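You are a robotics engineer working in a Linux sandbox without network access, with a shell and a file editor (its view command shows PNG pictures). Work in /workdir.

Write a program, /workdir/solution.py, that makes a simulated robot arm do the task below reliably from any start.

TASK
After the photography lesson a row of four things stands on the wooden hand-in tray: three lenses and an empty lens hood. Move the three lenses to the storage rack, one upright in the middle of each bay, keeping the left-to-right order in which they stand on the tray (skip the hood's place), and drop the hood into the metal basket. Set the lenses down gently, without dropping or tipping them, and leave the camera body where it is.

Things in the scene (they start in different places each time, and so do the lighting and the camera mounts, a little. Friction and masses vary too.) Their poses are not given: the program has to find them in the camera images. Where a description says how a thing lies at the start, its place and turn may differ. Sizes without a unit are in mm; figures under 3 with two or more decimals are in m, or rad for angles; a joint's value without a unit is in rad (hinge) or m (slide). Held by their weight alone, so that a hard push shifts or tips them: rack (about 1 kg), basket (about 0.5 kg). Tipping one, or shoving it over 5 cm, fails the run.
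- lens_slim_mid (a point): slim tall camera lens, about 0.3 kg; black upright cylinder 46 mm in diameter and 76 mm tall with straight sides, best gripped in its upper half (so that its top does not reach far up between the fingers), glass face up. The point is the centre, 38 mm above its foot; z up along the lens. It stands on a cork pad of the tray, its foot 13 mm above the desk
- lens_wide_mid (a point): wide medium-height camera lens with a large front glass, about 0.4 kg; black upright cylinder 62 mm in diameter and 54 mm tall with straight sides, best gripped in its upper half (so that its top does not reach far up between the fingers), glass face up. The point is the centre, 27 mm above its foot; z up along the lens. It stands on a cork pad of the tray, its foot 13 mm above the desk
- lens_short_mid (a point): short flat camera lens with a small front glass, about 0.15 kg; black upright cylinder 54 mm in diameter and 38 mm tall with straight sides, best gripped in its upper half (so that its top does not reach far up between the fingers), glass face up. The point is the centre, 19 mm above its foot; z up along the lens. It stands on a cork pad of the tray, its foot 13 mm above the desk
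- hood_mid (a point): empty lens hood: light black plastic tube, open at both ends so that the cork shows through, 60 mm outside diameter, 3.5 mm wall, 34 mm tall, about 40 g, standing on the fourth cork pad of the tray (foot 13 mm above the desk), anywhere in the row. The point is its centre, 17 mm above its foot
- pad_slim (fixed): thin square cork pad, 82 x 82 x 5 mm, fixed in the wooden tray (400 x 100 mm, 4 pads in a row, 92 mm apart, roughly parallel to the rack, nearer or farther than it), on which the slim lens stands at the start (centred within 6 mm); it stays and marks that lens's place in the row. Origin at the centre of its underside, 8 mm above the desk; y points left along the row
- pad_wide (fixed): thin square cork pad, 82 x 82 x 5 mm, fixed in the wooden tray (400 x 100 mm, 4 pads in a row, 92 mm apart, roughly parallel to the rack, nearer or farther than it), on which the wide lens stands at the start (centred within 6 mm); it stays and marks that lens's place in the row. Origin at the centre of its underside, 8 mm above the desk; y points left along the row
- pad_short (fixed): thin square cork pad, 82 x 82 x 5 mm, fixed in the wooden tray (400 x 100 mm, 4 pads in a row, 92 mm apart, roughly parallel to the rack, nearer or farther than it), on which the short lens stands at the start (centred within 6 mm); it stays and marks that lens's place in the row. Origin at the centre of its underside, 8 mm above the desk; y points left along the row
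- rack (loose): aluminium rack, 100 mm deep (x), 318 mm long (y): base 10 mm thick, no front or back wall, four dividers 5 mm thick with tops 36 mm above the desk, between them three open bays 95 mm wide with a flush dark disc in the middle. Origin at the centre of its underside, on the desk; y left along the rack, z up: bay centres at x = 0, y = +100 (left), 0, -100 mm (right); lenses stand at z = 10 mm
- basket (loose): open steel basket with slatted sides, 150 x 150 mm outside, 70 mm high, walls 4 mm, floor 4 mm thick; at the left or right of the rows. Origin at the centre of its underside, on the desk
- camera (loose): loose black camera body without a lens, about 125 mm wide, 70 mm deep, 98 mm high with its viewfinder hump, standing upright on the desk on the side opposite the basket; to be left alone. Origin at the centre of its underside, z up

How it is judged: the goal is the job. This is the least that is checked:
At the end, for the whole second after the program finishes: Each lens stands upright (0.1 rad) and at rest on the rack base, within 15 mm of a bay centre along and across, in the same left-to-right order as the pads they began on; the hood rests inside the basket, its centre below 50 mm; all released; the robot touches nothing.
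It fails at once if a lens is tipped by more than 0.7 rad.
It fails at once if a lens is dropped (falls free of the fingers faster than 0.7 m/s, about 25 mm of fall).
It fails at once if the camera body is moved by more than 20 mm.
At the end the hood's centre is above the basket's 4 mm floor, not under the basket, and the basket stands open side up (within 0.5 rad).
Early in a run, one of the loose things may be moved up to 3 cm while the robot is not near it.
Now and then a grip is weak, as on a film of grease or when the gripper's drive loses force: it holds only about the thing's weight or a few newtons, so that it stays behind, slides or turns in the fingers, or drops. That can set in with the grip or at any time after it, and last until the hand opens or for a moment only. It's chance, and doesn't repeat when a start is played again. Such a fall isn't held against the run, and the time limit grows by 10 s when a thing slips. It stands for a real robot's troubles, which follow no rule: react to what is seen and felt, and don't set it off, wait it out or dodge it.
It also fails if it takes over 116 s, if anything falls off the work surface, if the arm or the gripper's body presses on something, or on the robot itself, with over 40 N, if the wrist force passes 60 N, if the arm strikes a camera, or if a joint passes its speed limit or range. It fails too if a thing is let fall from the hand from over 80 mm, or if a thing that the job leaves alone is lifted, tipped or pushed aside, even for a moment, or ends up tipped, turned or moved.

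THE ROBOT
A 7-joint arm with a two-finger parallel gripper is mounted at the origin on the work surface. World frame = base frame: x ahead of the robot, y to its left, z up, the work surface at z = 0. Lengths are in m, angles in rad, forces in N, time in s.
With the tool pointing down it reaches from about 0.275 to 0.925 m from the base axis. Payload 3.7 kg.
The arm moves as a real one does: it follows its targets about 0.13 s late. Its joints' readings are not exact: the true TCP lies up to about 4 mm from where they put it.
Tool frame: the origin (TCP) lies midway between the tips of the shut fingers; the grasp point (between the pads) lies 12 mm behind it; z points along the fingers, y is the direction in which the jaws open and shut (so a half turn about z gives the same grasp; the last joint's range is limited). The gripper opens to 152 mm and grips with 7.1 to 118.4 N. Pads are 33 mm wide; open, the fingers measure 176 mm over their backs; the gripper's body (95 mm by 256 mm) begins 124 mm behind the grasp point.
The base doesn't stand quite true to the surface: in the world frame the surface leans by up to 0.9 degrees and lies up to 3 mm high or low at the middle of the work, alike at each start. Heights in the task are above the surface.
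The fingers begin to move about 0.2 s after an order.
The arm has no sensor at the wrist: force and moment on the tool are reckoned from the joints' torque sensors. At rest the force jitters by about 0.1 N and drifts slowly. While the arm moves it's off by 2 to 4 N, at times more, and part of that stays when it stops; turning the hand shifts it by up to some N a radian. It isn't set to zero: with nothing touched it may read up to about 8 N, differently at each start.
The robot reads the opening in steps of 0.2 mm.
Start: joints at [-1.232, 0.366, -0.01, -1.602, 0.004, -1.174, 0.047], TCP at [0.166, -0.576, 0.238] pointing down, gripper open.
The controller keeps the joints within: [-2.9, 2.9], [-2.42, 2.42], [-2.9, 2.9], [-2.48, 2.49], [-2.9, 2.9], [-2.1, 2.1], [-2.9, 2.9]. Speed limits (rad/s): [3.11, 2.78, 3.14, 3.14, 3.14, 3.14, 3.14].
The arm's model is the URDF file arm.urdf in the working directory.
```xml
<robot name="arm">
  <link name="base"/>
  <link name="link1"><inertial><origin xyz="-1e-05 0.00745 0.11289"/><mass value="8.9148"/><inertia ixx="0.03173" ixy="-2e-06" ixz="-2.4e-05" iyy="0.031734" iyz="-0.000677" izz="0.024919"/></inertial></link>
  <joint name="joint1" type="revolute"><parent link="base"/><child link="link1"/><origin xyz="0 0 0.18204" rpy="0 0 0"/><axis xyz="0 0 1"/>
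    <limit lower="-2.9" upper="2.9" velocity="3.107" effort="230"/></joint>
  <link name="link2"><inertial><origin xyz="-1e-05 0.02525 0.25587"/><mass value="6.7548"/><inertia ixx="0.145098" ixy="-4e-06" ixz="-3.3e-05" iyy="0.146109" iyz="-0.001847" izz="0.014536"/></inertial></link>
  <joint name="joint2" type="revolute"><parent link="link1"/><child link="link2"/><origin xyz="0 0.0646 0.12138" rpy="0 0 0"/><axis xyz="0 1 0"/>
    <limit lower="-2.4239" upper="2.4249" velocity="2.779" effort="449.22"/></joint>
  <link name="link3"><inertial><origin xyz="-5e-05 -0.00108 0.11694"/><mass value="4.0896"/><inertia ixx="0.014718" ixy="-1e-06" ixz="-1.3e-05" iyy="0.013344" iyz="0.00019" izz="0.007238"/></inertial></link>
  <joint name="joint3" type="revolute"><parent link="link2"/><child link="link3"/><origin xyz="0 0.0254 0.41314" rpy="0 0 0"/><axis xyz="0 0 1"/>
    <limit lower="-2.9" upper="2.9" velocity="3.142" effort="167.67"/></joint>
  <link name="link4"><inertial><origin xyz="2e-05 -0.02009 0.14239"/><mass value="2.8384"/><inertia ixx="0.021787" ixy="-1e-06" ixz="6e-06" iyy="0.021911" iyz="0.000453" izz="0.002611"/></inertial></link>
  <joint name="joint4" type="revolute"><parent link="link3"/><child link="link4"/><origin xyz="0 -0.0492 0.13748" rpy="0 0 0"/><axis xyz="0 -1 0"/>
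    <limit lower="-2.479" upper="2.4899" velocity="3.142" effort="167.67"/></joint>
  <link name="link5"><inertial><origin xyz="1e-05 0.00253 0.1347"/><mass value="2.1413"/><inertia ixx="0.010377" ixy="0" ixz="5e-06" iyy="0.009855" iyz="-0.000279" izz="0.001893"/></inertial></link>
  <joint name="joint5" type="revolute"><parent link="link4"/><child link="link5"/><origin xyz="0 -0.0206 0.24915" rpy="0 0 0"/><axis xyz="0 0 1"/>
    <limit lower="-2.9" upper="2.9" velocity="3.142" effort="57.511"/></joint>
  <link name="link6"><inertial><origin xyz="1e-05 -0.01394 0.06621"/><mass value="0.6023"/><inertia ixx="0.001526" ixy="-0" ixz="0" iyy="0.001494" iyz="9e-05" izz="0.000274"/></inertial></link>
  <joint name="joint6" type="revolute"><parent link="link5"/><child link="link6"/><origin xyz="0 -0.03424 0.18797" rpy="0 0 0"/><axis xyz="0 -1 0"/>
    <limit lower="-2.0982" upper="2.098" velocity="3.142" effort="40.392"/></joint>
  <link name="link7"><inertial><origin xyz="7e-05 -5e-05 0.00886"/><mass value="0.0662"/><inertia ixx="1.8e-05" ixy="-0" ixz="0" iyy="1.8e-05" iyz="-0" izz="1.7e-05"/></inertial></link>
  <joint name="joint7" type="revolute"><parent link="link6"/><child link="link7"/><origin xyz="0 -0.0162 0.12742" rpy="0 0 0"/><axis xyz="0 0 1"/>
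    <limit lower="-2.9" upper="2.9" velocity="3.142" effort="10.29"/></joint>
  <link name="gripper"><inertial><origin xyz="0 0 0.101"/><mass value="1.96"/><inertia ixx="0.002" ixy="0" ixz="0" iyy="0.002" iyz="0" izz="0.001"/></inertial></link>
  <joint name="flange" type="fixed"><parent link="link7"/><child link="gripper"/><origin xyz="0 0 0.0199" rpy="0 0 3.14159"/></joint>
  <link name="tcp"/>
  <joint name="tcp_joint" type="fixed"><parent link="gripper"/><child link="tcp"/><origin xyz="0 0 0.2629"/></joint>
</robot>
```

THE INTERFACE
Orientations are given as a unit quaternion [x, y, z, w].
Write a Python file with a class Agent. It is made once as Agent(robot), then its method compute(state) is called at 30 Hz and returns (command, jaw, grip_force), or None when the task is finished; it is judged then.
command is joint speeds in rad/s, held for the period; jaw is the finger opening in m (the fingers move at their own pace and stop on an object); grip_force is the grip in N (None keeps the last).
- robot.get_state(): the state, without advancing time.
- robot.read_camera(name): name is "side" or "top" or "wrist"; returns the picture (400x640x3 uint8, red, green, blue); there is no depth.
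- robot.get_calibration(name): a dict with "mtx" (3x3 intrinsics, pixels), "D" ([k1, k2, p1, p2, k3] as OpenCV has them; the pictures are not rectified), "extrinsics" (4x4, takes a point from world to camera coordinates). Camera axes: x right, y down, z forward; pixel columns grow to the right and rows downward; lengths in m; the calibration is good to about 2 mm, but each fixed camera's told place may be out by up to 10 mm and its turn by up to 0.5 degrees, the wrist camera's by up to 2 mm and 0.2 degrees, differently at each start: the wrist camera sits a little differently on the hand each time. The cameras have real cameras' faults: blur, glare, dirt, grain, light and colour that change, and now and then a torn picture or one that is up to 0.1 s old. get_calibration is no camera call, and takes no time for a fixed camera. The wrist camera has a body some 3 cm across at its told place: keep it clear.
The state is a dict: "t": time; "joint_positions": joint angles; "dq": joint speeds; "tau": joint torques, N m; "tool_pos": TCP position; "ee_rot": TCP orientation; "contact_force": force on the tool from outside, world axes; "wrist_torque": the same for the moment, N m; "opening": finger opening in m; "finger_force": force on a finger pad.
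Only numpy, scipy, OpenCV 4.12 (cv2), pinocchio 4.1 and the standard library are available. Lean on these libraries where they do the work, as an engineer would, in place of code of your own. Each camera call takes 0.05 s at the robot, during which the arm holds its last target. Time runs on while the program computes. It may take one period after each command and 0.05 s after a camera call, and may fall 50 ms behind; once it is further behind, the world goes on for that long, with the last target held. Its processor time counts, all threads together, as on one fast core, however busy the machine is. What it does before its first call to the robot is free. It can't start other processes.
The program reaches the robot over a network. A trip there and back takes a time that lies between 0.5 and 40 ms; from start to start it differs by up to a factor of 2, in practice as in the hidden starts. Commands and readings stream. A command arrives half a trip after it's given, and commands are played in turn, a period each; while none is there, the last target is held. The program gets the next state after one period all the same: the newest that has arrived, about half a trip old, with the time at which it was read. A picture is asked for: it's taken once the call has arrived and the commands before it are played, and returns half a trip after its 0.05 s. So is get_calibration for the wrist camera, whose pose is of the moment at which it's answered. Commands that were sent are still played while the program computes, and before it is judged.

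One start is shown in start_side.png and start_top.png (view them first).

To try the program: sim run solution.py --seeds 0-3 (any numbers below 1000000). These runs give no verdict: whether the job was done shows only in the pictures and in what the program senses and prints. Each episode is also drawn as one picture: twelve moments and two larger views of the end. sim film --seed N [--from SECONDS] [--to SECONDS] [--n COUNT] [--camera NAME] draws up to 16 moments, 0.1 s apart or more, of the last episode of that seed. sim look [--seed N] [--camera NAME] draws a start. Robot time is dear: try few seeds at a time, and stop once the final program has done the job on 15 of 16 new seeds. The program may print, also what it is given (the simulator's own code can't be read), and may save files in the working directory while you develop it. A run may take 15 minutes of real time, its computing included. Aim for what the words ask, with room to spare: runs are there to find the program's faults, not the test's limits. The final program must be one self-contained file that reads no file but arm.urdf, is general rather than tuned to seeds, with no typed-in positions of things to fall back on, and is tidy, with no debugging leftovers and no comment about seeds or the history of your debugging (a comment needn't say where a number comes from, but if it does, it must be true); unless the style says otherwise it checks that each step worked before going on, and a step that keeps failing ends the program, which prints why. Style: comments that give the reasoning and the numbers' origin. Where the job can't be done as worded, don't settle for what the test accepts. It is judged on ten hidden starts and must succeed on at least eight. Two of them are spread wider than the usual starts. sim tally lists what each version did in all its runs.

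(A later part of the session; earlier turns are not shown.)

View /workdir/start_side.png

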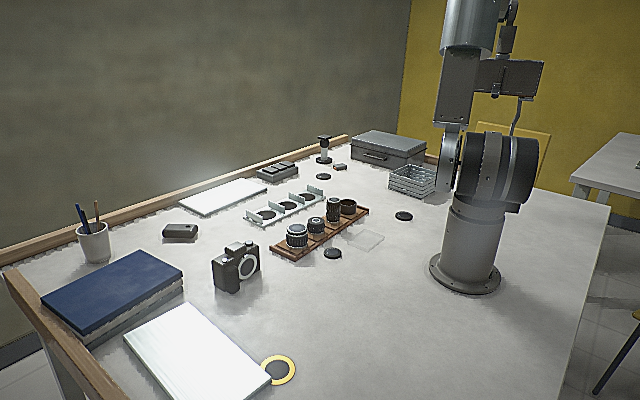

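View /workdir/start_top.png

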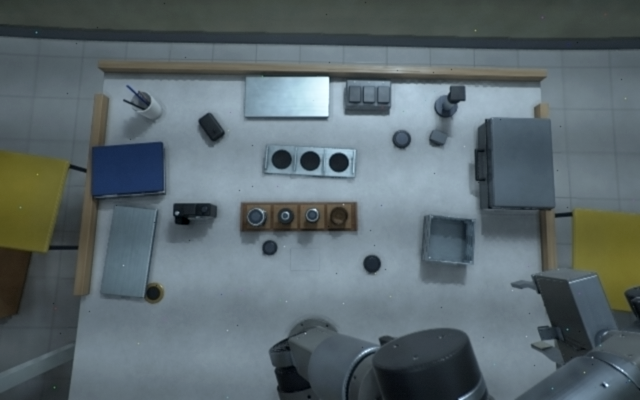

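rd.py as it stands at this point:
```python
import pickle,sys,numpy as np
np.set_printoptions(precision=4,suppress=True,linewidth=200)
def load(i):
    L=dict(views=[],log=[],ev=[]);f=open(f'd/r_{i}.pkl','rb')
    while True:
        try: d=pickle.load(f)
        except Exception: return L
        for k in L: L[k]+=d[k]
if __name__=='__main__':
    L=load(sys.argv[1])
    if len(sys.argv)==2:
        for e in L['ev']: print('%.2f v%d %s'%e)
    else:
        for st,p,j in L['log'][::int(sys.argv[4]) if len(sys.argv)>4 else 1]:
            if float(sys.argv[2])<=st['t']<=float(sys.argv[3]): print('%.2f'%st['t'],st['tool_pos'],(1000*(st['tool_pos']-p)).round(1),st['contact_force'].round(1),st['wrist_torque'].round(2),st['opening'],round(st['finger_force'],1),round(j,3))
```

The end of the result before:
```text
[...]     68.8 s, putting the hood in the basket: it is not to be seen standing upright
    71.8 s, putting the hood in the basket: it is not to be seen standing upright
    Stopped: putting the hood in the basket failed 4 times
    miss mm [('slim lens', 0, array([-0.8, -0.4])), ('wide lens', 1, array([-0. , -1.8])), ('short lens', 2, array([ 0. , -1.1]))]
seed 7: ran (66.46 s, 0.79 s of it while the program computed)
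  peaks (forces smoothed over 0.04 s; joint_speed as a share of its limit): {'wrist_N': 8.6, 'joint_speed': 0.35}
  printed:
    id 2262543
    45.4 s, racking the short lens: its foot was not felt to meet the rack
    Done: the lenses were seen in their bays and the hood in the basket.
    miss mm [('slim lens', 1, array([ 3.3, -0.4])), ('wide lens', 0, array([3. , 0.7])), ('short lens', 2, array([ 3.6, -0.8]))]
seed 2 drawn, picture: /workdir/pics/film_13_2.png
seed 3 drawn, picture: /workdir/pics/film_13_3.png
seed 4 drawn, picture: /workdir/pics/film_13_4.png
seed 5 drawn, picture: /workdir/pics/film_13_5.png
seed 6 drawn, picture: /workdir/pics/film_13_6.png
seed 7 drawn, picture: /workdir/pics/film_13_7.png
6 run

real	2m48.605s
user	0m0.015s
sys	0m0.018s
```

```bash
cd /workdir; for i in 3716547 1912839 1484074 1916798 4158276 2262543; do echo $i; python3 rd.py $i | grep -E "slide|< grasp|lower|find_hood|triang" | grep -v " v1 " | head -32 | cut -c1-70 | paste - - -; done; python3 rd.py 1912839 10 14 2; python3 rd.py 2262543 37 45.6 4;  python3 rd.py 4158276 14.5 17.5 2
cat > mon.py <<'E'
from rd import *
import cv2
out=[]
for a in sys.argv[1:]:
    i,k=a.split(':');L=load(i)
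    for j in k.split(','):
        im=L['views'][int(j)][1][80:250,215:415,::-1].astype('f');im=np.clip(im*235/np.percentile(im,99.5),0,255).astype('uint8')
        out.append(cv2.resize(im,None,fx=2.5,fy=2.5,interpolation=cv2.INTER_CUBIC))
while len(out)%4: out.append(out[0]*0)
cv2.imwrite('m.png',np.vstack([np.hstack(out[i:i+4]) for i in range(0,len(out),4)]))
E
python3 mon.py 3716547:-1 1912839:-1 1484074:-1 1916798:-1 4158276:-1 2262543:-1 2617305:-1 0145552:26
```

View /workdir/m.png

```text
3716547
7.74 v4 triangulate  [ 0.4693 -0.0883  0.0899]	9.86 v5 < grasp [ 0.47   -0.0887  0.0594] 0.044081999999999996 	10.65 v6 slide 0.0
12.13 v7 slide 0.1	13.48 v8 slide 0.1	13.48 v8 > lower_until_touch
15.88 v8 < lower_until_touch [ 0.6645 -0.0843  0.0568] 0.0440819999999	21.07 v11 triangulate  [ 0.4516 -0.2698  0.0663]	23.16 v12 < grasp [ 0.4524 -0.2699  0.0412] 0.060078 
23.94 v13 slide 0.0	26.40 v14 slide 0.1	27.78 v15 slide 0.2
27.78 v15 > lower_until_touch	30.18 v15 < lower_until_touch [ 0.6551 -0.1844  0.0389] 0.060078 True	35.61 v18 triangulate  [0.4783 0.0015 0.0517]
37.63 v19 < grasp [0.4789 0.0009 0.0305] 0.05208 	38.42 v20 slide 0.1	40.57 v21 slide 0.1
41.96 v22 slide 0.1	42.73 v22 > lower_until_touch	44.86 v22 < lower_until_touch [0.6745 0.0159 0.028 ] 0.05208 True
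52.68 v26 find_hood hood [ 0.4646 -0.184 ] 0 0.66	53.81 v27 find_hood hood [ 0.464  -0.1841] 0 0.64	53.81 v27 triangulate  [ 0.4643 -0.184   0.0467]
55.83 v28 < grasp [ 0.4649 -0.1845  0.0266] 0.058775999999999995 	62.11 v29 find_hood hood [0.475  0.2748] 0 0.46	
1912839
8.72 v4 triangulate  [0.6483 0.1783 0.0944]	10.78 v5 < grasp [0.6492 0.1782 0.064 ] 0.044081999999999996 	11.56 v6 slide 6.0
11.56 v6 > lower_until_touch	13.53 v6 < lower_until_touch [0.6489 0.1789 0.069 ] 0.0440819999999999	16.82 v8 triangulate  [0.6499 0.1787 0.0943]
19.02 v9 < grasp [0.6508 0.1788 0.0641] 0.044081999999999996 	19.80 v10 slide 0.1	21.52 v11 slide 0.1
22.93 v12 slide 0.1	22.93 v12 > lower_until_touch	25.67 v12 < lower_until_touch [0.4467 0.1163 0.0602] 0.044081999999999
30.47 v15 triangulate  [ 0.6499 -0.0108  0.0693]	32.48 v16 < grasp [ 0.6508 -0.0105  0.0443] 0.060078 	33.27 v17 slide 0.1
34.83 v18 slide 0.1	36.27 v19 slide 0.1	36.27 v19 > lower_until_touch
38.84 v19 < lower_until_touch [0.4402 0.0162 0.041 ] 0.060078 True	44.02 v22 triangulate  [ 0.6498 -0.0985  0.0549]	45.97 v23 < grasp [ 0.6506 -0.0983  0.0339] 0.051893999999999996 
46.76 v24 slide 0.1	48.31 v25 slide 0.1	49.79 v26 slide 0.1
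49.79 v26 > lower_until_touch	52.39 v26 < lower_until_touch [ 0.4334 -0.0838  0.0305] 0.051893999999	60.02 v30 find_hood hood [0.6495 0.0792] 0 0.53
61.13 v31 find_hood hood [0.649  0.0805] 0 0.5	61.13 v31 triangulate  [0.6493 0.0792 0.052 ]	63.09 v32 < grasp [0.65   0.0789 0.0319] 0.060264 
68.54 v33 find_hood hood [0.5446 0.3501] 0 0.57		
1484074
8.06 v4 triangulate  [ 0.4582 -0.1755  0.0891]	10.22 v5 < grasp [ 0.4587 -0.1764  0.0586] 0.044081999999999996 	11.00 v6 slide 0.1
12.45 v7 slide 0.3	13.78 v8 slide 0.2	13.78 v8 > lower_until_touch
16.24 v8 < lower_until_touch [ 0.6369 -0.143   0.0561] 0.0440819999999	21.52 v11 triangulate  [ 0.4665 -0.0866  0.0685]	23.53 v12 < grasp [ 0.4674 -0.0862  0.0433] 0.060078 
24.32 v13 slide 0.1	25.83 v14 slide 1.0	27.16 v15 slide 0.2
27.16 v15 > lower_until_touch	29.62 v15 < lower_until_touch [ 0.644  -0.0419  0.0409] 0.060078 True	34.70 v18 triangulate  [0.4699 0.0032 0.0505]
36.72 v19 < grasp [0.4705 0.0027 0.0293] 0.05208 	37.50 v20 slide 0.0	39.42 v21 slide 0.4
40.74 v22 slide 0.3	41.61 v22 > lower_until_touch	43.77 v22 < lower_until_touch [0.6504 0.0572 0.027 ] 0.05208 True
51.48 v26 find_hood hood [0.4848 0.0948] 0 0.61	52.59 v27 find_hood hood [0.4838 0.0941] 0 0.6	52.59 v27 triangulate  [0.4843 0.0947 0.0446]
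54.78 v28 < grasp [0.485  0.0949 0.0245] 0.06045 	60.40 v29 find_hood hood [0.5163 0.3554] 0 0.35	63.42 v32 find_hood hood [0.453  0.4444] 0 0.36
63.42 v32 find_hood hood [0.453  0.4444] 0 0.36	66.35 v35 find_hood hood [0.453  0.4444] 0 0.36	66.35 v35 find_hood hood [0.453  0.4444] 0 0.36
69.28 v38 find_hood hood [0.4529 0.4445] 0 0.36	69.28 v38 find_hood hood [0.4529 0.4445] 0 0.36	
1916798
8.97 v4 triangulate  [ 0.6582 -0.0575  0.0912]	11.09 v5 < grasp [ 0.6591 -0.0573  0.0609] 0.044081999999999996 	11.88 v6 slide 0.0
13.46 v7 slide 0.3	14.75 v8 slide 0.1	14.75 v8 > lower_until_touch
17.25 v8 < lower_until_touch [0.503 0.025 0.058] 0.044081999999999996 	22.45 v11 triangulate  [0.664  0.0368 0.0697]	24.51 v12 < grasp [0.6647 0.0365 0.0448] 0.060078 
25.29 v13 slide 0.1	27.81 v14 slide 0.1	29.07 v15 slide 0.2
30.00 v15 > lower_until_touch	32.20 v15 < lower_until_touch [0.5134 0.1254 0.042 ] 0.060078 True	37.27 v18 triangulate  [0.6685 0.2242 0.0538]
39.26 v19 < grasp [0.669  0.2252 0.0327] 0.05208 	40.04 v20 slide 0.1	41.36 v21 slide 0.1
42.62 v22 slide 0.3	42.62 v22 > lower_until_touch	45.32 v22 < lower_until_touch [0.5243 0.226  0.0294] 0.05208 True
53.34 v26 find_hood hood [0.6649 0.1323] 0 0.6	54.46 v27 find_hood hood [0.666  0.1331] 0 0.5	54.46 v27 triangulate  [0.6655 0.1324 0.0496]
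56.44 v28 < grasp [0.6661 0.1324 0.0295] 0.058962 	62.63 v29 find_hood hood [ 0.5069 -0.2772] 0 0.34	65.65 v32 find_hood hood [ 0.508  -0.2768] 0 0.3
65.65 v32 find_hood hood [ 0.4951 -0.361 ] 0 0.32	68.58 v35 find_hood hood [ 0.5441 -0.3073] 0 0.31	68.58 v35 find_hood hood [ 0.5441 -0.3073] 0 0.31
71.50 v38 find_hood hood [ 0.5079 -0.2762] 0 0.35	71.50 v38 find_hood hood [ 0.5079 -0.2762] 0 0.35	
4158276
8.07 v4 triangulate  [0.4776 0.0747 0.0943]	10.16 v5 < grasp [0.4786 0.0745 0.0641] 0.044081999999999996 	10.94 v6 slide 0.1
12.39 v7 slide 0.3	13.74 v8 slide 0.4	13.74 v8 > lower_until_touch
16.21 v8 < lower_until_touch [0.6653 0.0585 0.0614] 0.0440819999999999	20.94 v11 triangulate  [ 0.479  -0.0212  0.0679]	22.99 v12 < grasp [ 0.4798 -0.0212  0.0427] 0.060078 
23.78 v13 slide 0.0	25.20 v14 slide 0.1	26.55 v15 slide 0.1
26.55 v15 > lower_until_touch	29.08 v15 < lower_until_touch [ 0.6617 -0.0422  0.04  ] 0.060078 True	34.33 v18 triangulate  [ 0.4725 -0.2042  0.0548]
36.32 v19 < grasp [ 0.473  -0.2046  0.0335] 0.051893999999999996 	37.11 v20 slide 0.2	39.46 v21 slide 0.1
40.81 v22 slide 0.2	41.51 v22 > lower_until_touch	43.71 v22 < lower_until_touch [ 0.6581 -0.1416  0.0311] 0.051893999999
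53.09 v26 find_hood hood [ 0.4803 -0.1139] 0 0.51	54.22 v27 find_hood hood [ 0.48   -0.1133] 0 0.61	54.22 v27 triangulate  [ 0.4802 -0.1139  0.0494]
56.20 v28 < grasp [ 0.4807 -0.1147  0.0293] 0.060078 	62.88 v29 find_hood hood [0.3578 0.441 ] 0 0.31	65.91 v32 find_hood hood [0.3587 0.4397] 0 0.35
65.91 v32 find_hood hood [0.3587 0.4397] 0 0.35	68.83 v35 find_hood hood [0.3584 0.4404] 0 0.34	68.83 v35 find_hood hood [0.3584 0.4404] 0 0.34
71.75 v38 find_hood hood [0.3586 0.4402] 0 0.34	71.75 v38 find_hood hood [0.3586 0.4402] 0 0.34	
2262543
8.58 v4 triangulate  [ 0.6589 -0.0311  0.0936]	10.63 v5 < grasp [ 0.6599 -0.0309  0.0633] 0.044081999999999996 	11.43 v6 slide 0.0
12.97 v7 slide 0.2	14.29 v8 slide 0.1	14.29 v8 > lower_until_touch
16.86 v8 < lower_until_touch [0.4799 0.0155 0.0602] 0.0440819999999999	21.93 v11 triangulate  [0.6691 0.1489 0.0676]	23.98 v12 < grasp [0.67   0.149  0.0427] 0.060078 
24.76 v13 slide 0.0	26.32 v14 slide 0.2	27.70 v15 slide 0.1
27.70 v15 > lower_until_touch	30.40 v15 < lower_until_touch [0.4731 0.1164 0.0391] 0.060078 True	35.39 v18 triangulate  [ 0.655  -0.1282  0.0541]
37.38 v19 < grasp [ 0.6559 -0.1279  0.033 ] 0.05208 	38.16 v20 slide 0.0	39.61 v21 slide 0.1
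40.93 v22 slide 0.1	40.93 v22 > lower_until_touch	45.40 v22 < lower_until_touch [ 0.4863 -0.0837  0.0229] 0.05208 False
49.07 v24 triangulate  [ 0.4878 -0.084   0.0491]	56.17 v28 find_hood hood [0.663  0.0551] 0 0.54	57.28 v29 find_hood hood [0.6645 0.0556] 0 0.5
57.28 v29 triangulate  [0.6638 0.0552 0.0484]	59.27 v30 < grasp [0.6645 0.0558 0.0283] 0.060264 	65.16 v31 find_hood hood [0.5029 0.4005] 0 0.52
10.02 [0.6492 0.1781 0.064 ] [ 0.9 -0.2  0.7] [ 1.6 -0.3  1. ] [-0.08 -0.08  0.06] 0.076074 0.0 0.076
10.08 [0.6492 0.1781 0.064 ] [ 0.9 -0.2  0.7] [ 1.3 -0.4  1. ] [-0.06 -0.08  0.06] 0.076074 0.0 0.0
10.15 [0.6491 0.1782 0.064 ] [ 0.8 -0.2  0.6] [ 1.5 -0.3  1. ] [-0.05 -0.08  0.06] 0.076074 0.0 0.0
10.22 [0.6491 0.1781 0.064 ] [ 0.8 -0.2  0.7] [ 1.4 -0.3  1.1] [-0.05 -0.08  0.06] 0.076074 0.0 0.0
10.28 [0.6491 0.1782 0.064 ] [ 0.8 -0.1  0.6] [ 1.3 -0.3  1.2] [-0.06 -0.08  0.05] 0.07347 0.0 0.0
10.35 [0.6491 0.1781 0.064 ] [ 0.9 -0.2  0.7] [ 1.4 -0.4  0.9] [-0.06 -0.08  0.05] 0.062124 0.0 0.0
10.42 [0.6491 0.1782 0.064 ] [ 0.8 -0.2  0.7] [3.  0.  2.4] [-0.01  0.41  0.05] 0.047802 2.3 0.0
10.48 [0.6493 0.1783 0.064 ] [ 1.  -0.1  0.7] [1.1 0.  1.3] [-0.02 -0.03  0.04] 0.044081999999999996 22.0 0.0
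10.55 [0.6493 0.1782 0.064 ] [ 1.  -0.1  0.6] [ 1.  -0.3  1.2] [-0.05 -0.1   0.04] 0.044081999999999996 22.0 0.0
10.62 [0.6492 0.1782 0.064 ] [ 0.9 -0.2  0.5] [ 0.8 -0.4  1.3] [-0.05 -0.09  0.04] 0.044081999999999996 22.0 0.0
10.84 [0.6492 0.1782 0.064 ] [ 0.9 -0.1 -1.5] [ 1.2 -0.2  1.1] [-0.05 -0.09  0.05] 0.044081999999999996 22.0 0.0
10.91 [0.6492 0.1782 0.064 ] [ 1.  -0.1 -5.7] [ 1.3 -0.3  1.4] [-0.05 -0.09  0.05] 0.044081999999999996 22.0 0.0
10.97 [0.6492 0.1782 0.064 ] [ 1.  -0.1 -9.9] [ 1.2 -0.3  1.2] [-0.05 -0.1   0.05] 0.044081999999999996 22.0 0.0
11.04 [0.6482 0.1778 0.064 ] [ -0.1  -0.5 -11.8] [3.2 0.2 0. ] [ 0.06 -0.52  0.05] 0.044081999999999996 22.0 0.0
11.11 [0.6449 0.1768 0.0653] [ -3.3  -1.5 -10.7] [ 1.1 -0.4 -2.3] [-0.04 -0.03  0.08] 0.044081999999999996 22.0 0.0
11.18 [0.6434 0.1764 0.0678] [-4.9 -1.9 -8.2] [-0.2 -0.7 -1.9] [-0.13  0.13  0.08] 0.044081999999999996 22.0 0.0
11.24 [0.6445 0.1768 0.0706] [-3.8 -1.6 -5.4] [ 0.9 -0.4 -2.3] [ 0.   -0.07  0.04] 0.044081999999999996 22.0 0.0
11.31 [0.6462 0.1773 0.0729] [-2.1 -1.  -3.1] [ 1.3 -0.5 -2.9] [ 0.03 -0.13  0.04] 0.044081999999999996 22.0 0.0
11.38 [0.6472 0.1776 0.0743] [-1.1 -0.7 -1.7] [ 1.  -0.2 -2.9] [ 0.02 -0.1   0.03] 0.044081999999999996 22.0 0.0
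11.59 [0.6484 0.178  0.0759] [ 0.1 -0.3  0.6] [ 0.5 -0.4 -3.6] [ 0.03 -0.05  0.02] 0.044081999999999996 22.0 0.0
11.66 [0.6486 0.1781 0.0761] [ 0.3 -0.2  1.4] [ 0.6 -0.2 -3.2] [ 0.05 -0.07  0.02] 0.044081999999999996 22.0 0.0
11.72 [0.6485 0.1782 0.0761] [ 0.2 -0.1  2.1] [ 0.6 -0.5 -3.2] [ 0.   -0.05  0.02] 0.044081999999999996 22.0 0.0
11.79 [0.6484 0.1787 0.0761] [0.1 0.4 2.5] [ 0.7 -0.5 -3.3] [ 0.02 -0.05  0.03] 0.044081999999999996 22.0 0.0
11.86 [0.6484 0.1789 0.0761] [0.1 0.6 2.8] [ 0.7 -0.5 -3.5] [ 0.03 -0.06  0.03] 0.044081999999999996 22.0 0.0
11.93 [0.6483 0.179  0.0761] [0.  0.7 3. ] [ 0.7 -0.4 -3.5] [ 0.03 -0.06  0.03] 0.044081999999999996 22.0 0.0
11.99 [0.6483 0.179  0.0761] [0.1 0.7 3.3] [ 0.8 -0.4 -3.4] [ 0.02 -0.07  0.02] 0.044081999999999996 22.0 0.0
12.06 [0.6483 0.179  0.0761] [0.  0.7 3.5] [ 0.7 -0.5 -3.3] [ 0.02 -0.06  0.03] 0.044081999999999996 22.0 0.0
12.12 [0.6489 0.1792 0.0761] [0.7 0.8 3.7] [ 0.7 -0.2 -3.5] [ 0.03 -0.08  0.04] 0.044081999999999996 22.0 0.0
12.19 [0.6496 0.1794 0.0761] [1.4 1.1 4. ] [ 0.9 -0.2 -3.2] [ 0.03 -0.07  0.03] 0.044081999999999996 22.0 0.0
12.26 [0.65   0.1796 0.0761] [1.7 1.3 4.2] [ 1.  -0.3 -3.1] [ 0.02 -0.06  0.03] 0.044081999999999996 22.0 0.0
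12.32 [0.6504 0.1797 0.0761] [2.1 1.3 4.4] [ 0.9 -0.4 -3.5] [ 0.02 -0.05  0.04] 0.044081999999999996 22.0 0.0
12.39 [0.6507 0.1798 0.0761] [2.4 1.4 4.6] [ 0.7 -0.3 -3.1] [ 0.   -0.04  0.03] 0.044081999999999996 22.0 0.0
12.46 [0.6509 0.1799 0.0761] [2.7 1.5 4.9] [ 0.6 -0.5 -3.2] [ 0.01 -0.03  0.02] 0.044081999999999996 22.0 0.0
12.53 [0.6512 0.1799 0.0761] [2.9 1.6 5.1] [ 0.5 -0.2 -2.3] [ 0.02 -0.04  0.02] 0.044081999999999996 22.0 0.0
12.59 [0.6512 0.1799 0.0753] [2.9 1.6 4.6] [ 0.9  0.2 -3.1] [ 0.04 -0.07  0.04] 0.044081999999999996 22.0 0.0
12.66 [0.6511 0.1799 0.0743] [2.8 1.5 3.8] [ 1.  -0.2 -3.3] [ 0.01 -0.06  0.03] 0.044081999999999996 22.0 0.0
12.72 [0.6509 0.1799 0.0735] [2.7 1.6 3.2] [ 0.9 -0.4 -3. ] [-0.   -0.05  0.04] 0.044081999999999996 22.0 0.0
12.79 [0.6509 0.1799 0.0729] [2.6 1.5 2.8] [ 0.7 -0.2 -2.5] [ 0.   -0.04  0.02] 0.044081999999999996 22.0 0.0
12.86 [0.6509 0.1798 0.0723] [2.6 1.5 2.5] [ 1.2  0.1 -2.3] [ 0.03 -0.1   0.02] 0.044081999999999996 22.0 0.0
12.93 [0.65   0.1795 0.0716] [1.7 1.2 2. ] [ 0.8 -0.3 -3.1] [ 0.01 -0.04  0.04] 0.044081999999999996 22.0 0.0
12.99 [0.6494 0.1793 0.071 ] [1.1 1.  1.6] [ 1.   0.1 -3.2] [ 0.02 -0.06  0.05] 0.044081999999999996 22.0 0.0
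13.06 [0.6491 0.1793 0.0706] [0.9 0.9 1.5] [ 1.1  0.1 -3.2] [ 0.04 -0.07  0.04] 0.044081999999999996 22.0 0.0
13.12 [0.6491 0.1792 0.0703] [0.8 0.9 1.4] [ 1.  -0.1 -2.9] [ 0.03 -0.08  0.04] 0.044081999999999996 22.0 0.0
13.19 [0.649  0.1792 0.07  ] [0.7 0.8 1.4] [ 1.1 -0.  -2.9] [ 0.03 -0.08  0.05] 0.044081999999999996 22.0 0.0
13.26 [0.6489 0.1792 0.0697] [0.6 0.9 1.3] [ 1.  -0.1 -3.1] [ 0.03 -0.08  0.04] 0.044081999999999996 22.0 0.0
13.32 [0.6489 0.1791 0.0695] [0.6 0.8 1.3] [ 1.   0.4 -2.9] [ 0.04 -0.08  0.04] 0.044081999999999996 22.0 0.0
13.39 [0.6488 0.1791 0.0692] [0.5 0.8 1.3] [ 1.2  0.1 -3.3] [ 0.04 -0.09  0.05] 0.044081999999999996 22.0 0.0
13.46 [0.6488 0.1791 0.069 ] [0.6 0.8 1.3] [ 1.  -0.5  0. ] [-0.11  0.02  0.05] 0.044081999999999996 22.0 0.0
13.53 [0.6489 0.1789 0.069 ] [ 0.6  0.5 -1. ] [0.6 1.7 2.1] [0.48 0.15 0.04] 0.044081999999999996 22.0 0.072
13.59 [0.6489 0.1787 0.069 ] [ 0.6  0.4 -1. ] [0.9 1.6 1. ] [0.47 0.02 0.05] 0.044081999999999996 22.0 0.072
13.66 [0.6489 0.1788 0.069 ] [ 0.6  0.4 -1. ] [0.9 1.9 1.2] [0.48 0.02 0.05] 0.044081999999999996 22.0 0.072
13.72 [0.6489 0.1788 0.069 ] [ 0.6  0.5 -1. ] [0.8 2.  1.3] [0.47 0.02 0.05] 0.044081999999999996 22.0 0.072
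13.79 [0.6489 0.1787 0.069 ] [ 0.6  0.4 -1. ] [ 1.3  0.6 -0.1] [ 0.06 -0.1   0.04] 0.051708 0.0 0.072
13.86 [0.6489 0.1787 0.069 ] [ 0.6  0.3 -1. ] [ 1.3  0.  -0.4] [ 0.03 -0.1   0.04] 0.064542 0.0 0.072
13.93 [0.6489 0.1787 0.069 ] [ 0.6  0.4 -1.1] [ 1.4  0.3 -0.5] [ 0.04 -0.09  0.04] 0.070308 0.0 0.072
13.99 [0.6489 0.1787 0.069 ] [ 0.6  0.4 -2.3] [ 1.2  0.2 -0.3] [ 0.05 -0.09  0.04] 0.07161 0.0 0.072
37.02 [ 0.656  -0.1279  0.0331] [1.  0.3 0.4] [ 1.5 -4.   2.9] [-0.52 -0.33 -0.13] 0.05208 22.0 0.0
37.16 [ 0.656  -0.1279  0.0331] [1.  0.3 0.4] [ 1.4 -4.1  4.5] [-0.47 -0.26 -0.12] 0.05208 22.0 0.0
37.44 [ 0.656  -0.1279  0.033 ] [ 1.   0.3 -1.6] [ 1.2 -4.1  1.5] [-0.53 -0.21 -0.13] 0.05208 19.0 0.0
37.58 [ 0.6559 -0.1279  0.033 ] [  0.9   0.3 -10. ] [ 1.2 -4.1  1.5] [-0.52 -0.2  -0.12] 0.05208 19.0 0.0
37.71 [ 0.6524 -0.1273  0.0355] [-2.6  0.9 -9.5] [ 1.2 -3.6 -2.3] [-0.37 -0.11 -0.06] 0.05208 19.0 0.0
37.84 [ 0.6512 -0.1271  0.0409] [-3.8  1.1 -4.1] [ 1.1 -3.7 -1.7] [-0.35 -0.12 -0.07] 0.05208 19.0 0.0
37.98 [ 0.6532 -0.1274  0.0435] [-1.8  0.8 -1.5] [ 1.1 -3.3 -2. ] [-0.32 -0.09 -0.08] 0.05208 19.0 0.0
38.26 [ 0.6553 -0.1277  0.0451] [0.6 0.4 0.5] [ 0.8 -2.8 -2. ] [-0.28 -0.07 -0.08] 0.05208 19.0 0.0
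38.39 [ 0.6554 -0.1277  0.0452] [ 6.3 -3.   0.6] [ 1.  -3.1 -2.5] [-0.29 -0.07 -0.08] 0.05208 19.0 0.0
38.52 [ 0.654  -0.1268  0.0474] [ 20.  -11.1   2.7] [ 3.6 -4.1 -1.2] [-0.42 -0.37 -0.06] 0.05208 19.0 0.0
38.66 [ 0.6394 -0.1188  0.0466] [ 27. -16.   2.] [ 3.5 -3.2 -1.7] [-0.36 -0.35  0.02] 0.05208 19.0 0.0
38.79 [ 0.6187 -0.1062  0.0469] [ 27.9 -16.3   2.3] [ 2.9 -4.1  0.4] [-0.56 -0.38 -0.06] 0.05208 19.0 0.0
38.92 [ 0.5972 -0.093   0.0476] [ 21.5 -12.    3. ] [ 1.5 -2.1 -1.2] [-0.26 -0.16 -0.03] 0.05208 19.0 0.0
39.06 [ 0.5809 -0.0829  0.0481] [10.8 -5.3  3.5] [ 1.5 -2.4 -1.5] [-0.25 -0.12 -0.02] 0.05208 19.0 0.0
39.19 [ 0.5731 -0.0781  0.0473] [ 3.3 -0.7  2.7] [ 1.1 -2.8 -0.7] [-0.35 -0.15 -0.06] 0.05208 19.0 0.0
39.33 [ 0.5716 -0.0774  0.0463] [1.9 0.  1.7] [ 1.6 -3.3 -1. ] [-0.41 -0.2  -0.09] 0.05208 19.0 0.0
39.46 [ 0.5714 -0.0774  0.046 ] [1.7 0.  1.4] [ 1.9 -3.4 -0.6] [-0.41 -0.23 -0.08] 0.05208 19.0 0.0
39.74 [ 0.5708 -0.0774  0.0457] [5.4 0.4 1.1] [ 2.1 -3.5 -0.1] [-0.43 -0.27 -0.09] 0.05208 19.0 0.0
39.88 [ 0.5667 -0.077   0.0438] [16.3  1.9 -0.9] [ 2.3 -3.1 -0.8] [-0.39 -0.32 -0.1 ] 0.05208 19.0 0.0
40.01 [ 0.5532 -0.0759  0.0431] [25.6  4.7 -1.5] [ 2.  -3.  -0.8] [-0.34 -0.25 -0.09] 0.05208 19.0 0.0
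40.14 [ 0.5324 -0.0754  0.0441] [27.5  6.9 -0.5] [ 2.4 -2.2 -1.1] [-0.27 -0.32 -0.01] 0.05208 19.0 0.0
40.27 [ 0.5095 -0.0772  0.0448] [19.6  6.2  0.2] [ 1.4 -2.7 -1. ] [-0.3  -0.17 -0.01] 0.05208 19.0 0.0
40.41 [ 0.4931 -0.0789  0.0453] [7.5 4.9 0.7] [ 0.7 -3.  -0.9] [-0.34 -0.09 -0.04] 0.05208 19.0 0.0
40.54 [ 0.4873 -0.0812  0.0455] [1.8 2.6 0.9] [ 0.6 -3.3 -1.5] [-0.36 -0.08 -0.09] 0.05208 19.0 0.0
40.67 [ 0.487  -0.0827  0.0453] [1.4 1.1 0.7] [ 1.5 -2.9 -1.2] [-0.33 -0.17 -0.07] 0.05208 19.0 0.0
40.97 [ 0.4868 -0.0839  0.0453] [ 1.2 -0.1  1.4] [ 1.4 -3.1 -1.6] [-0.32 -0.14 -0.08] 0.05208 19.0 0.0
41.10 [ 0.487  -0.0839  0.0453] [ 1.4 -0.1  2.7] [ 2.  -3.1 -0.9] [-0.33 -0.19 -0.08] 0.05208 19.0 0.0
41.23 [ 0.487  -0.084   0.0448] [ 1.4 -0.2  3.5] [ 1.2 -3.3 -1.2] [-0.35 -0.14 -0.09] 0.05208 19.0 0.0
41.37 [ 0.4877 -0.0843  0.0446] [ 2.1 -0.5  4.7] [ 0.8 -3.8 -1. ] [-0.42 -0.1  -0.11] 0.05208 19.0 0.0
41.50 [ 0.4878 -0.0844  0.0433] [ 2.2 -0.6  4.7] [ 1.  -3.4 -0.4] [-0.4  -0.14 -0.11] 0.05208 19.0 0.0
41.63 [ 0.487  -0.0843  0.0405] [ 1.4 -0.5  3.3] [ 0.5 -2.7 -0.5] [-0.35 -0.07 -0.12] 0.05208 19.0 0.0
41.77 [ 0.4865 -0.0843  0.0384] [ 0.9 -0.5  2.4] [ 0.6 -3.3 -0.8] [-0.37 -0.1  -0.12] 0.05208 19.0 0.0
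41.90 [ 0.4865 -0.0843  0.0368] [ 0.9 -0.5  2.2] [ 0.8 -3.3 -1.2] [-0.4  -0.1  -0.13] 0.05208 19.0 0.0
42.03 [ 0.4864 -0.0843  0.0354] [ 0.9 -0.5  1.7] [ 0.6 -3.6 -1.2] [-0.38 -0.07 -0.13] 0.05208 19.0 0.0
42.17 [ 0.4864 -0.0843  0.0343] [ 0.8 -0.5  1.1] [ 0.7 -3.7 -1.2] [-0.4  -0.08 -0.14] 0.05208 19.0 0.0
42.30 [ 0.4864 -0.0843  0.0339] [ 0.8 -0.5  1.1] [ 0.7 -3.6 -1.2] [-0.42 -0.06 -0.15] 0.05208 19.0 0.0
42.43 [ 0.4864 -0.0843  0.0335] [ 0.9 -0.5  1.2] [ 0.2 -3.6 -1.3] [-0.41 -0.03 -0.16] 0.05208 19.0 0.0
42.57 [ 0.4864 -0.0843  0.033 ] [ 0.8 -0.5  1.1] [ 0.2 -3.6 -1.2] [-0.43 -0.04 -0.16] 0.05208 19.0 0.0
42.70 [ 0.4864 -0.0843  0.0325] [ 0.9 -0.5  1.1] [ 0.6 -3.9 -1.2] [-0.43 -0.03 -0.16] 0.05208 19.0 0.0
42.83 [ 0.4865 -0.0843  0.0321] [ 0.9 -0.5  1.1] [ 0.3 -3.9 -1.2] [-0.43 -0.02 -0.17] 0.05208 19.0 0.0
42.97 [ 0.4864 -0.0843  0.0316] [ 0.8 -0.6  1.1] [ 0.4 -4.1 -1.4] [-0.43 -0.02 -0.17] 0.05208 19.0 0.0
43.10 [ 0.4864 -0.0843  0.0311] [ 0.9 -0.5  1.1] [ 0.2 -3.9 -1.2] [-0.42 -0.02 -0.17] 0.05208 19.0 0.0
43.23 [ 0.4865 -0.0844  0.0307] [ 0.9 -0.6  1.1] [-0.1 -3.6 -1.2] [-0.4  -0.01 -0.17] 0.05208 19.0 0.0
43.37 [ 0.4864 -0.084   0.0301] [ 0.8 -0.2  1.1] [-0.4 -3.9 -1. ] [-0.44  0.04 -0.2 ] 0.05208 19.0 0.0
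43.50 [ 0.4864 -0.084   0.0297] [ 0.8 -0.2  1.2] [-1.2 -4.   1.7] [-0.45  0.23 -0.2 ] 0.05208 19.0 0.0
43.63 [ 0.4867 -0.084   0.0294] [ 1.1 -0.2  1.3] [-1.1 -3.6  1.5] [-0.38  0.26 -0.2 ] 0.05208 19.0 0.0
43.77 [ 0.4869 -0.0841  0.0289] [ 1.3 -0.3  1.3] [-0.9 -3.2  1.3] [-0.37  0.23 -0.17] 0.05208 19.0 0.0
43.90 [ 0.4866 -0.084   0.0283] [ 1.1 -0.2  1.1] [ 0.4 -3.6  1.1] [-0.41 -0.1  -0.19] 0.05208 19.0 0.0
44.03 [ 0.4864 -0.084   0.0278] [ 0.9 -0.2  1.1] [ 0.4 -3.3  1.3] [-0.36 -0.12 -0.18] 0.05208 19.0 0.0
44.17 [ 0.4865 -0.084   0.0273] [ 0.9 -0.2  1.1] [ 0.4 -3.3  1.4] [-0.36 -0.14 -0.17] 0.05208 19.0 0.0
44.30 [ 0.4865 -0.084   0.0269] [ 0.9 -0.2  1.1] [ 0.7 -3.4  1.7] [-0.38 -0.18 -0.16] 0.05208 19.0 0.0
44.43 [ 0.4864 -0.084   0.0264] [ 0.8 -0.2  1.1] [ 0.9 -3.5  1.8] [-0.38 -0.18 -0.16] 0.05208 19.0 0.0
44.57 [ 0.4864 -0.084   0.0259] [ 0.8 -0.2  1.1] [ 0.8 -3.6  1.5] [-0.38 -0.18 -0.15] 0.05208 19.0 0.0
44.70 [ 0.4865 -0.084   0.0255] [ 0.9 -0.2  1.1] [ 0.7 -3.3  1.5] [-0.38 -0.15 -0.16] 0.05208 19.0 0.0
44.83 [ 0.4864 -0.084   0.025 ] [ 0.8 -0.2  1.1] [ 0.7 -3.5  1.6] [-0.37 -0.16 -0.16] 0.05208 19.0 0.0
44.97 [ 0.4864 -0.084   0.0245] [ 0.8 -0.2  1.1] [ 0.6 -3.6  1.6] [-0.39 -0.16 -0.17] 0.05208 19.0 0.0
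45.10 [ 0.4865 -0.084   0.0241] [ 0.9 -0.2  1.1] [ 0.6 -3.7  1.5] [-0.39 -0.14 -0.17] 0.05208 19.0 0.0
45.23 [ 0.4863 -0.0837  0.0236] [0.8 0.1 1. ] [ 0.5 -3.7  1.2] [-0.39 -0.09 -0.17] 0.05208 19.0 0.0
45.37 [ 0.4863 -0.0837  0.0231] [0.7 0.1 1. ] [ 0.5 -3.8  1.2] [-0.39 -0.1  -0.17] 0.05208 19.0 0.0
45.50 [ 0.4863 -0.0837  0.0226] [0.8 0.1 0.6] [ 0.6 -3.6  1. ] [-0.38 -0.1  -0.16] 0.05208 19.0 0.08
14.54 [0.6681 0.059  0.0709] [3.5 0.4 3.9] [-0.1  2.5 -2.5] [ 0.44  0.11 -0.32] 0.044081999999999996 22.0 0.0
14.61 [0.6684 0.0589 0.0702] [3.8 0.4 3.9] [ 0.5  2.6 -1.3] [ 0.51  0.08 -0.3 ] 0.044081999999999996 22.0 0.0
14.68 [0.6675 0.0589 0.069 ] [2.9 0.4 3.4] [ 0.5  2.3 -2. ] [ 0.45  0.07 -0.36] 0.044081999999999996 22.0 0.0
14.74 [0.6666 0.0587 0.0679] [2.  0.2 2.8] [ 0.   2.2 -1.8] [ 0.48  0.14 -0.35] 0.044081999999999996 22.0 0.0
14.81 [0.6661 0.0587 0.067 ] [1.5 0.2 2.1] [ 0.7  2.1 -1.8] [ 0.48  0.09 -0.37] 0.044081999999999996 22.0 0.0
14.88 [0.6658 0.0586 0.0662] [1.2 0.1 1.6] [ 0.5  2.5 -1.4] [ 0.57  0.18 -0.39] 0.044081999999999996 22.0 0.0
14.94 [0.6656 0.0586 0.0658] [1.  0.  1.4] [ 0.6  2.8 -1.5] [ 0.59  0.15 -0.42] 0.044081999999999996 22.0 0.0
15.01 [0.6656 0.0586 0.0655] [0.9 0.1 1.3] [ 0.7  2.6 -1.6] [ 0.56  0.12 -0.42] 0.044081999999999996 22.0 0.0
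15.07 [0.6655 0.0585 0.0653] [0.9 0.  1.3] [ 0.5  2.5 -1.5] [ 0.55  0.12 -0.41] 0.044081999999999996 22.0 0.0
15.14 [0.6655 0.0585 0.0651] [0.8 0.  1.3] [ 0.8  2.5 -1.1] [ 0.56  0.12 -0.42] 0.044081999999999996 22.0 0.0
15.21 [0.6654 0.0585 0.0648] [0.8 0.  1.3] [ 0.6  2.3 -1.4] [ 0.57  0.14 -0.41] 0.044081999999999996 22.0 0.0
15.28 [0.6654 0.0585 0.0646] [0.8 0.  1.3] [ 0.5  2.6 -1.3] [ 0.56  0.14 -0.41] 0.044081999999999996 22.0 0.0
15.34 [0.6654 0.0585 0.0643] [ 0.7 -0.   1.3] [ 0.7  2.5 -1.3] [ 0.57  0.13 -0.41] 0.044081999999999996 22.0 0.0
15.41 [0.6653 0.0585 0.0641] [0.7 0.  1.2] [ 0.9  2.7 -1.1] [ 0.58  0.1  -0.46] 0.044081999999999996 22.0 0.0
15.47 [0.6653 0.0585 0.0638] [0.7 0.  1.2] [ 0.7  2.7 -1.2] [ 0.58  0.1  -0.44] 0.044081999999999996 22.0 0.0
15.54 [0.6653 0.0585 0.0636] [ 0.7 -0.   1.2] [ 0.6  2.5 -1.1] [ 0.58  0.13 -0.43] 0.044081999999999996 22.0 0.0
15.61 [0.6653 0.0585 0.0633] [0.7 0.  1.2] [ 0.6  2.6 -1.4] [ 0.58  0.12 -0.44] 0.044081999999999996 22.0 0.0
15.68 [0.6653 0.0585 0.0631] [0.7 0.  1.2] [ 0.8  2.5 -1.1] [ 0.6   0.15 -0.44] 0.044081999999999996 22.0 0.0
15.74 [0.6654 0.0585 0.0629] [0.7 0.  1.3] [ 0.8  2.9 -1.1] [ 0.62  0.11 -0.49] 0.044081999999999996 22.0 0.0
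15.81 [0.6653 0.0585 0.0626] [ 0.7 -0.   1.2] [ 0.8  2.9 -1.3] [ 0.6   0.08 -0.49] 0.044081999999999996 22.0 0.0
15.88 [0.6653 0.0585 0.0624] [ 0.7 -0.   1.2] [ 0.8  2.7 -1.4] [ 0.61  0.06 -0.51] 0.044081999999999996 22.0 0.0
15.94 [0.6653 0.0585 0.0621] [ 0.7 -0.   1.2] [ 0.8  3.  -1.5] [ 0.59  0.06 -0.49] 0.044081999999999996 22.0 0.0
16.01 [0.6653 0.0585 0.0619] [ 0.7 -0.   1.2] [ 1.   2.6 -1.5] [ 0.56  0.04 -0.49] 0.044081999999999996 22.0 0.0
16.07 [0.6653 0.0585 0.0617] [ 0.7 -0.   1.2] [ 0.8  2.7 -1.5] [ 0.57  0.07 -0.46] 0.044081999999999996 22.0 0.0
16.14 [0.6653 0.0585 0.0615] [ 0.7 -0.   1.2] [ 0.6  2.9 -0.1] [ 0.64  0.14 -0.46] 0.044081999999999996 22.0 0.0
16.21 [0.6653 0.0585 0.0614] [ 0.7  0.  -1. ] [-0.2  3.5  4.5] [ 0.75  0.35 -0.45] 0.044081999999999996 22.0 0.072
16.27 [0.6653 0.0585 0.0614] [ 0.7 -0.  -1. ] [-0.2  3.4  4.4] [ 0.76  0.35 -0.46] 0.044081999999999996 22.0 0.072
16.34 [0.6653 0.0585 0.0614] [ 0.7  0.  -1. ] [-0.3  3.1  4.5] [ 0.76  0.35 -0.46] 0.044081999999999996 22.0 0.072
16.41 [0.6653 0.0585 0.0614] [ 0.7 -0.  -1. ] [-0.5  3.4  4.4] [ 0.76  0.35 -0.47] 0.044081999999999996 22.0 0.072
16.48 [0.6653 0.0582 0.0614] [ 0.7 -0.3 -1. ] [1.  2.8 2. ] [ 0.6   0.07 -0.47] 0.051708 0.0 0.072
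16.54 [0.6653 0.0578 0.0615] [ 0.7 -0.7 -0.9] [1.  2.6 1.5] [ 0.57  0.04 -0.49] 0.064542 0.0 0.072
16.61 [0.6653 0.0577 0.0615] [ 0.7 -0.8 -1. ] [1.  2.9 1.3] [ 0.59  0.02 -0.5 ] 0.070308 0.0 0.072
16.68 [0.6653 0.0577 0.0615] [ 0.7 -0.8 -2.1] [0.8 3.1 1.3] [ 0.58  0.02 -0.51] 0.07161 0.0 0.072
16.74 [0.6653 0.0577 0.0615] [ 0.7 -0.8 -5.6] [0.8 2.8 1.4] [ 0.57  0.02 -0.51] 0.071982 0.0 0.072
16.81 [0.6646 0.0576 0.0615] [ -0.   -0.9 -12. ] [1.2 2.8 0.9] [ 0.53 -0.04 -0.46] 0.071982 0.0 0.072
16.88 [0.6619 0.0573 0.0618] [ -2.7  -1.2 -20.6] [ 0.9  3.1 -0.9] [ 0.51 -0.05 -0.49] 0.072168 0.0 0.072
16.94 [0.6591 0.0569 0.0652] [ -5.5  -1.6 -27.8] [-0.3  2.8 -2.3] [ 0.43  0.   -0.5 ] 0.072168 0.0 0.072
17.01 [0.6593 0.0571 0.0737] [ -5.3  -1.5 -30.6] [ 0.   2.  -2.3] [ 0.27 -0.15 -0.38] 0.072168 0.0 0.072
17.07 [0.6614 0.0574 0.0858] [ -3.3  -1.1 -29.2] [ 0.3  3.2 -0.2] [ 0.47 -0.09 -0.48] 0.072168 0.0 0.072
17.14 [0.6632 0.0577 0.099 ] [ -1.4  -0.8 -24.9] [0.8 3.3 0.2] [ 0.42 -0.18 -0.49] 0.072168 0.0 0.072
17.21 [0.6642 0.058  0.1113] [ -0.4  -0.5 -19. ] [-0.2  3.1  0.2] [ 0.37 -0.12 -0.42] 0.072168 0.0 0.072
17.27 [0.6648 0.0581 0.1217] [  0.2  -0.4 -12.2] [-0.6  3.3  0.8] [ 0.39  0.01 -0.33] 0.072168 0.0 0.072
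17.34 [0.6653 0.0582 0.1293] [ 0.6 -0.3 -5.6] [-0.2  3.8  0.7] [ 0.47 -0.07 -0.49] 0.072168 0.0 0.072
17.41 [0.6655 0.0583 0.134 ] [ 0.9 -0.2 -1.2] [0.3 3.7 0.8] [ 0.49 -0.09 -0.51] 0.072168 0.0 0.152
17.48 [0.6654 0.058  0.1357] [ 1.4  0.9 -1.7] [0.1 3.9 0.2] [ 0.49 -0.09 -0.49] 0.072168 0.0 0.152
```

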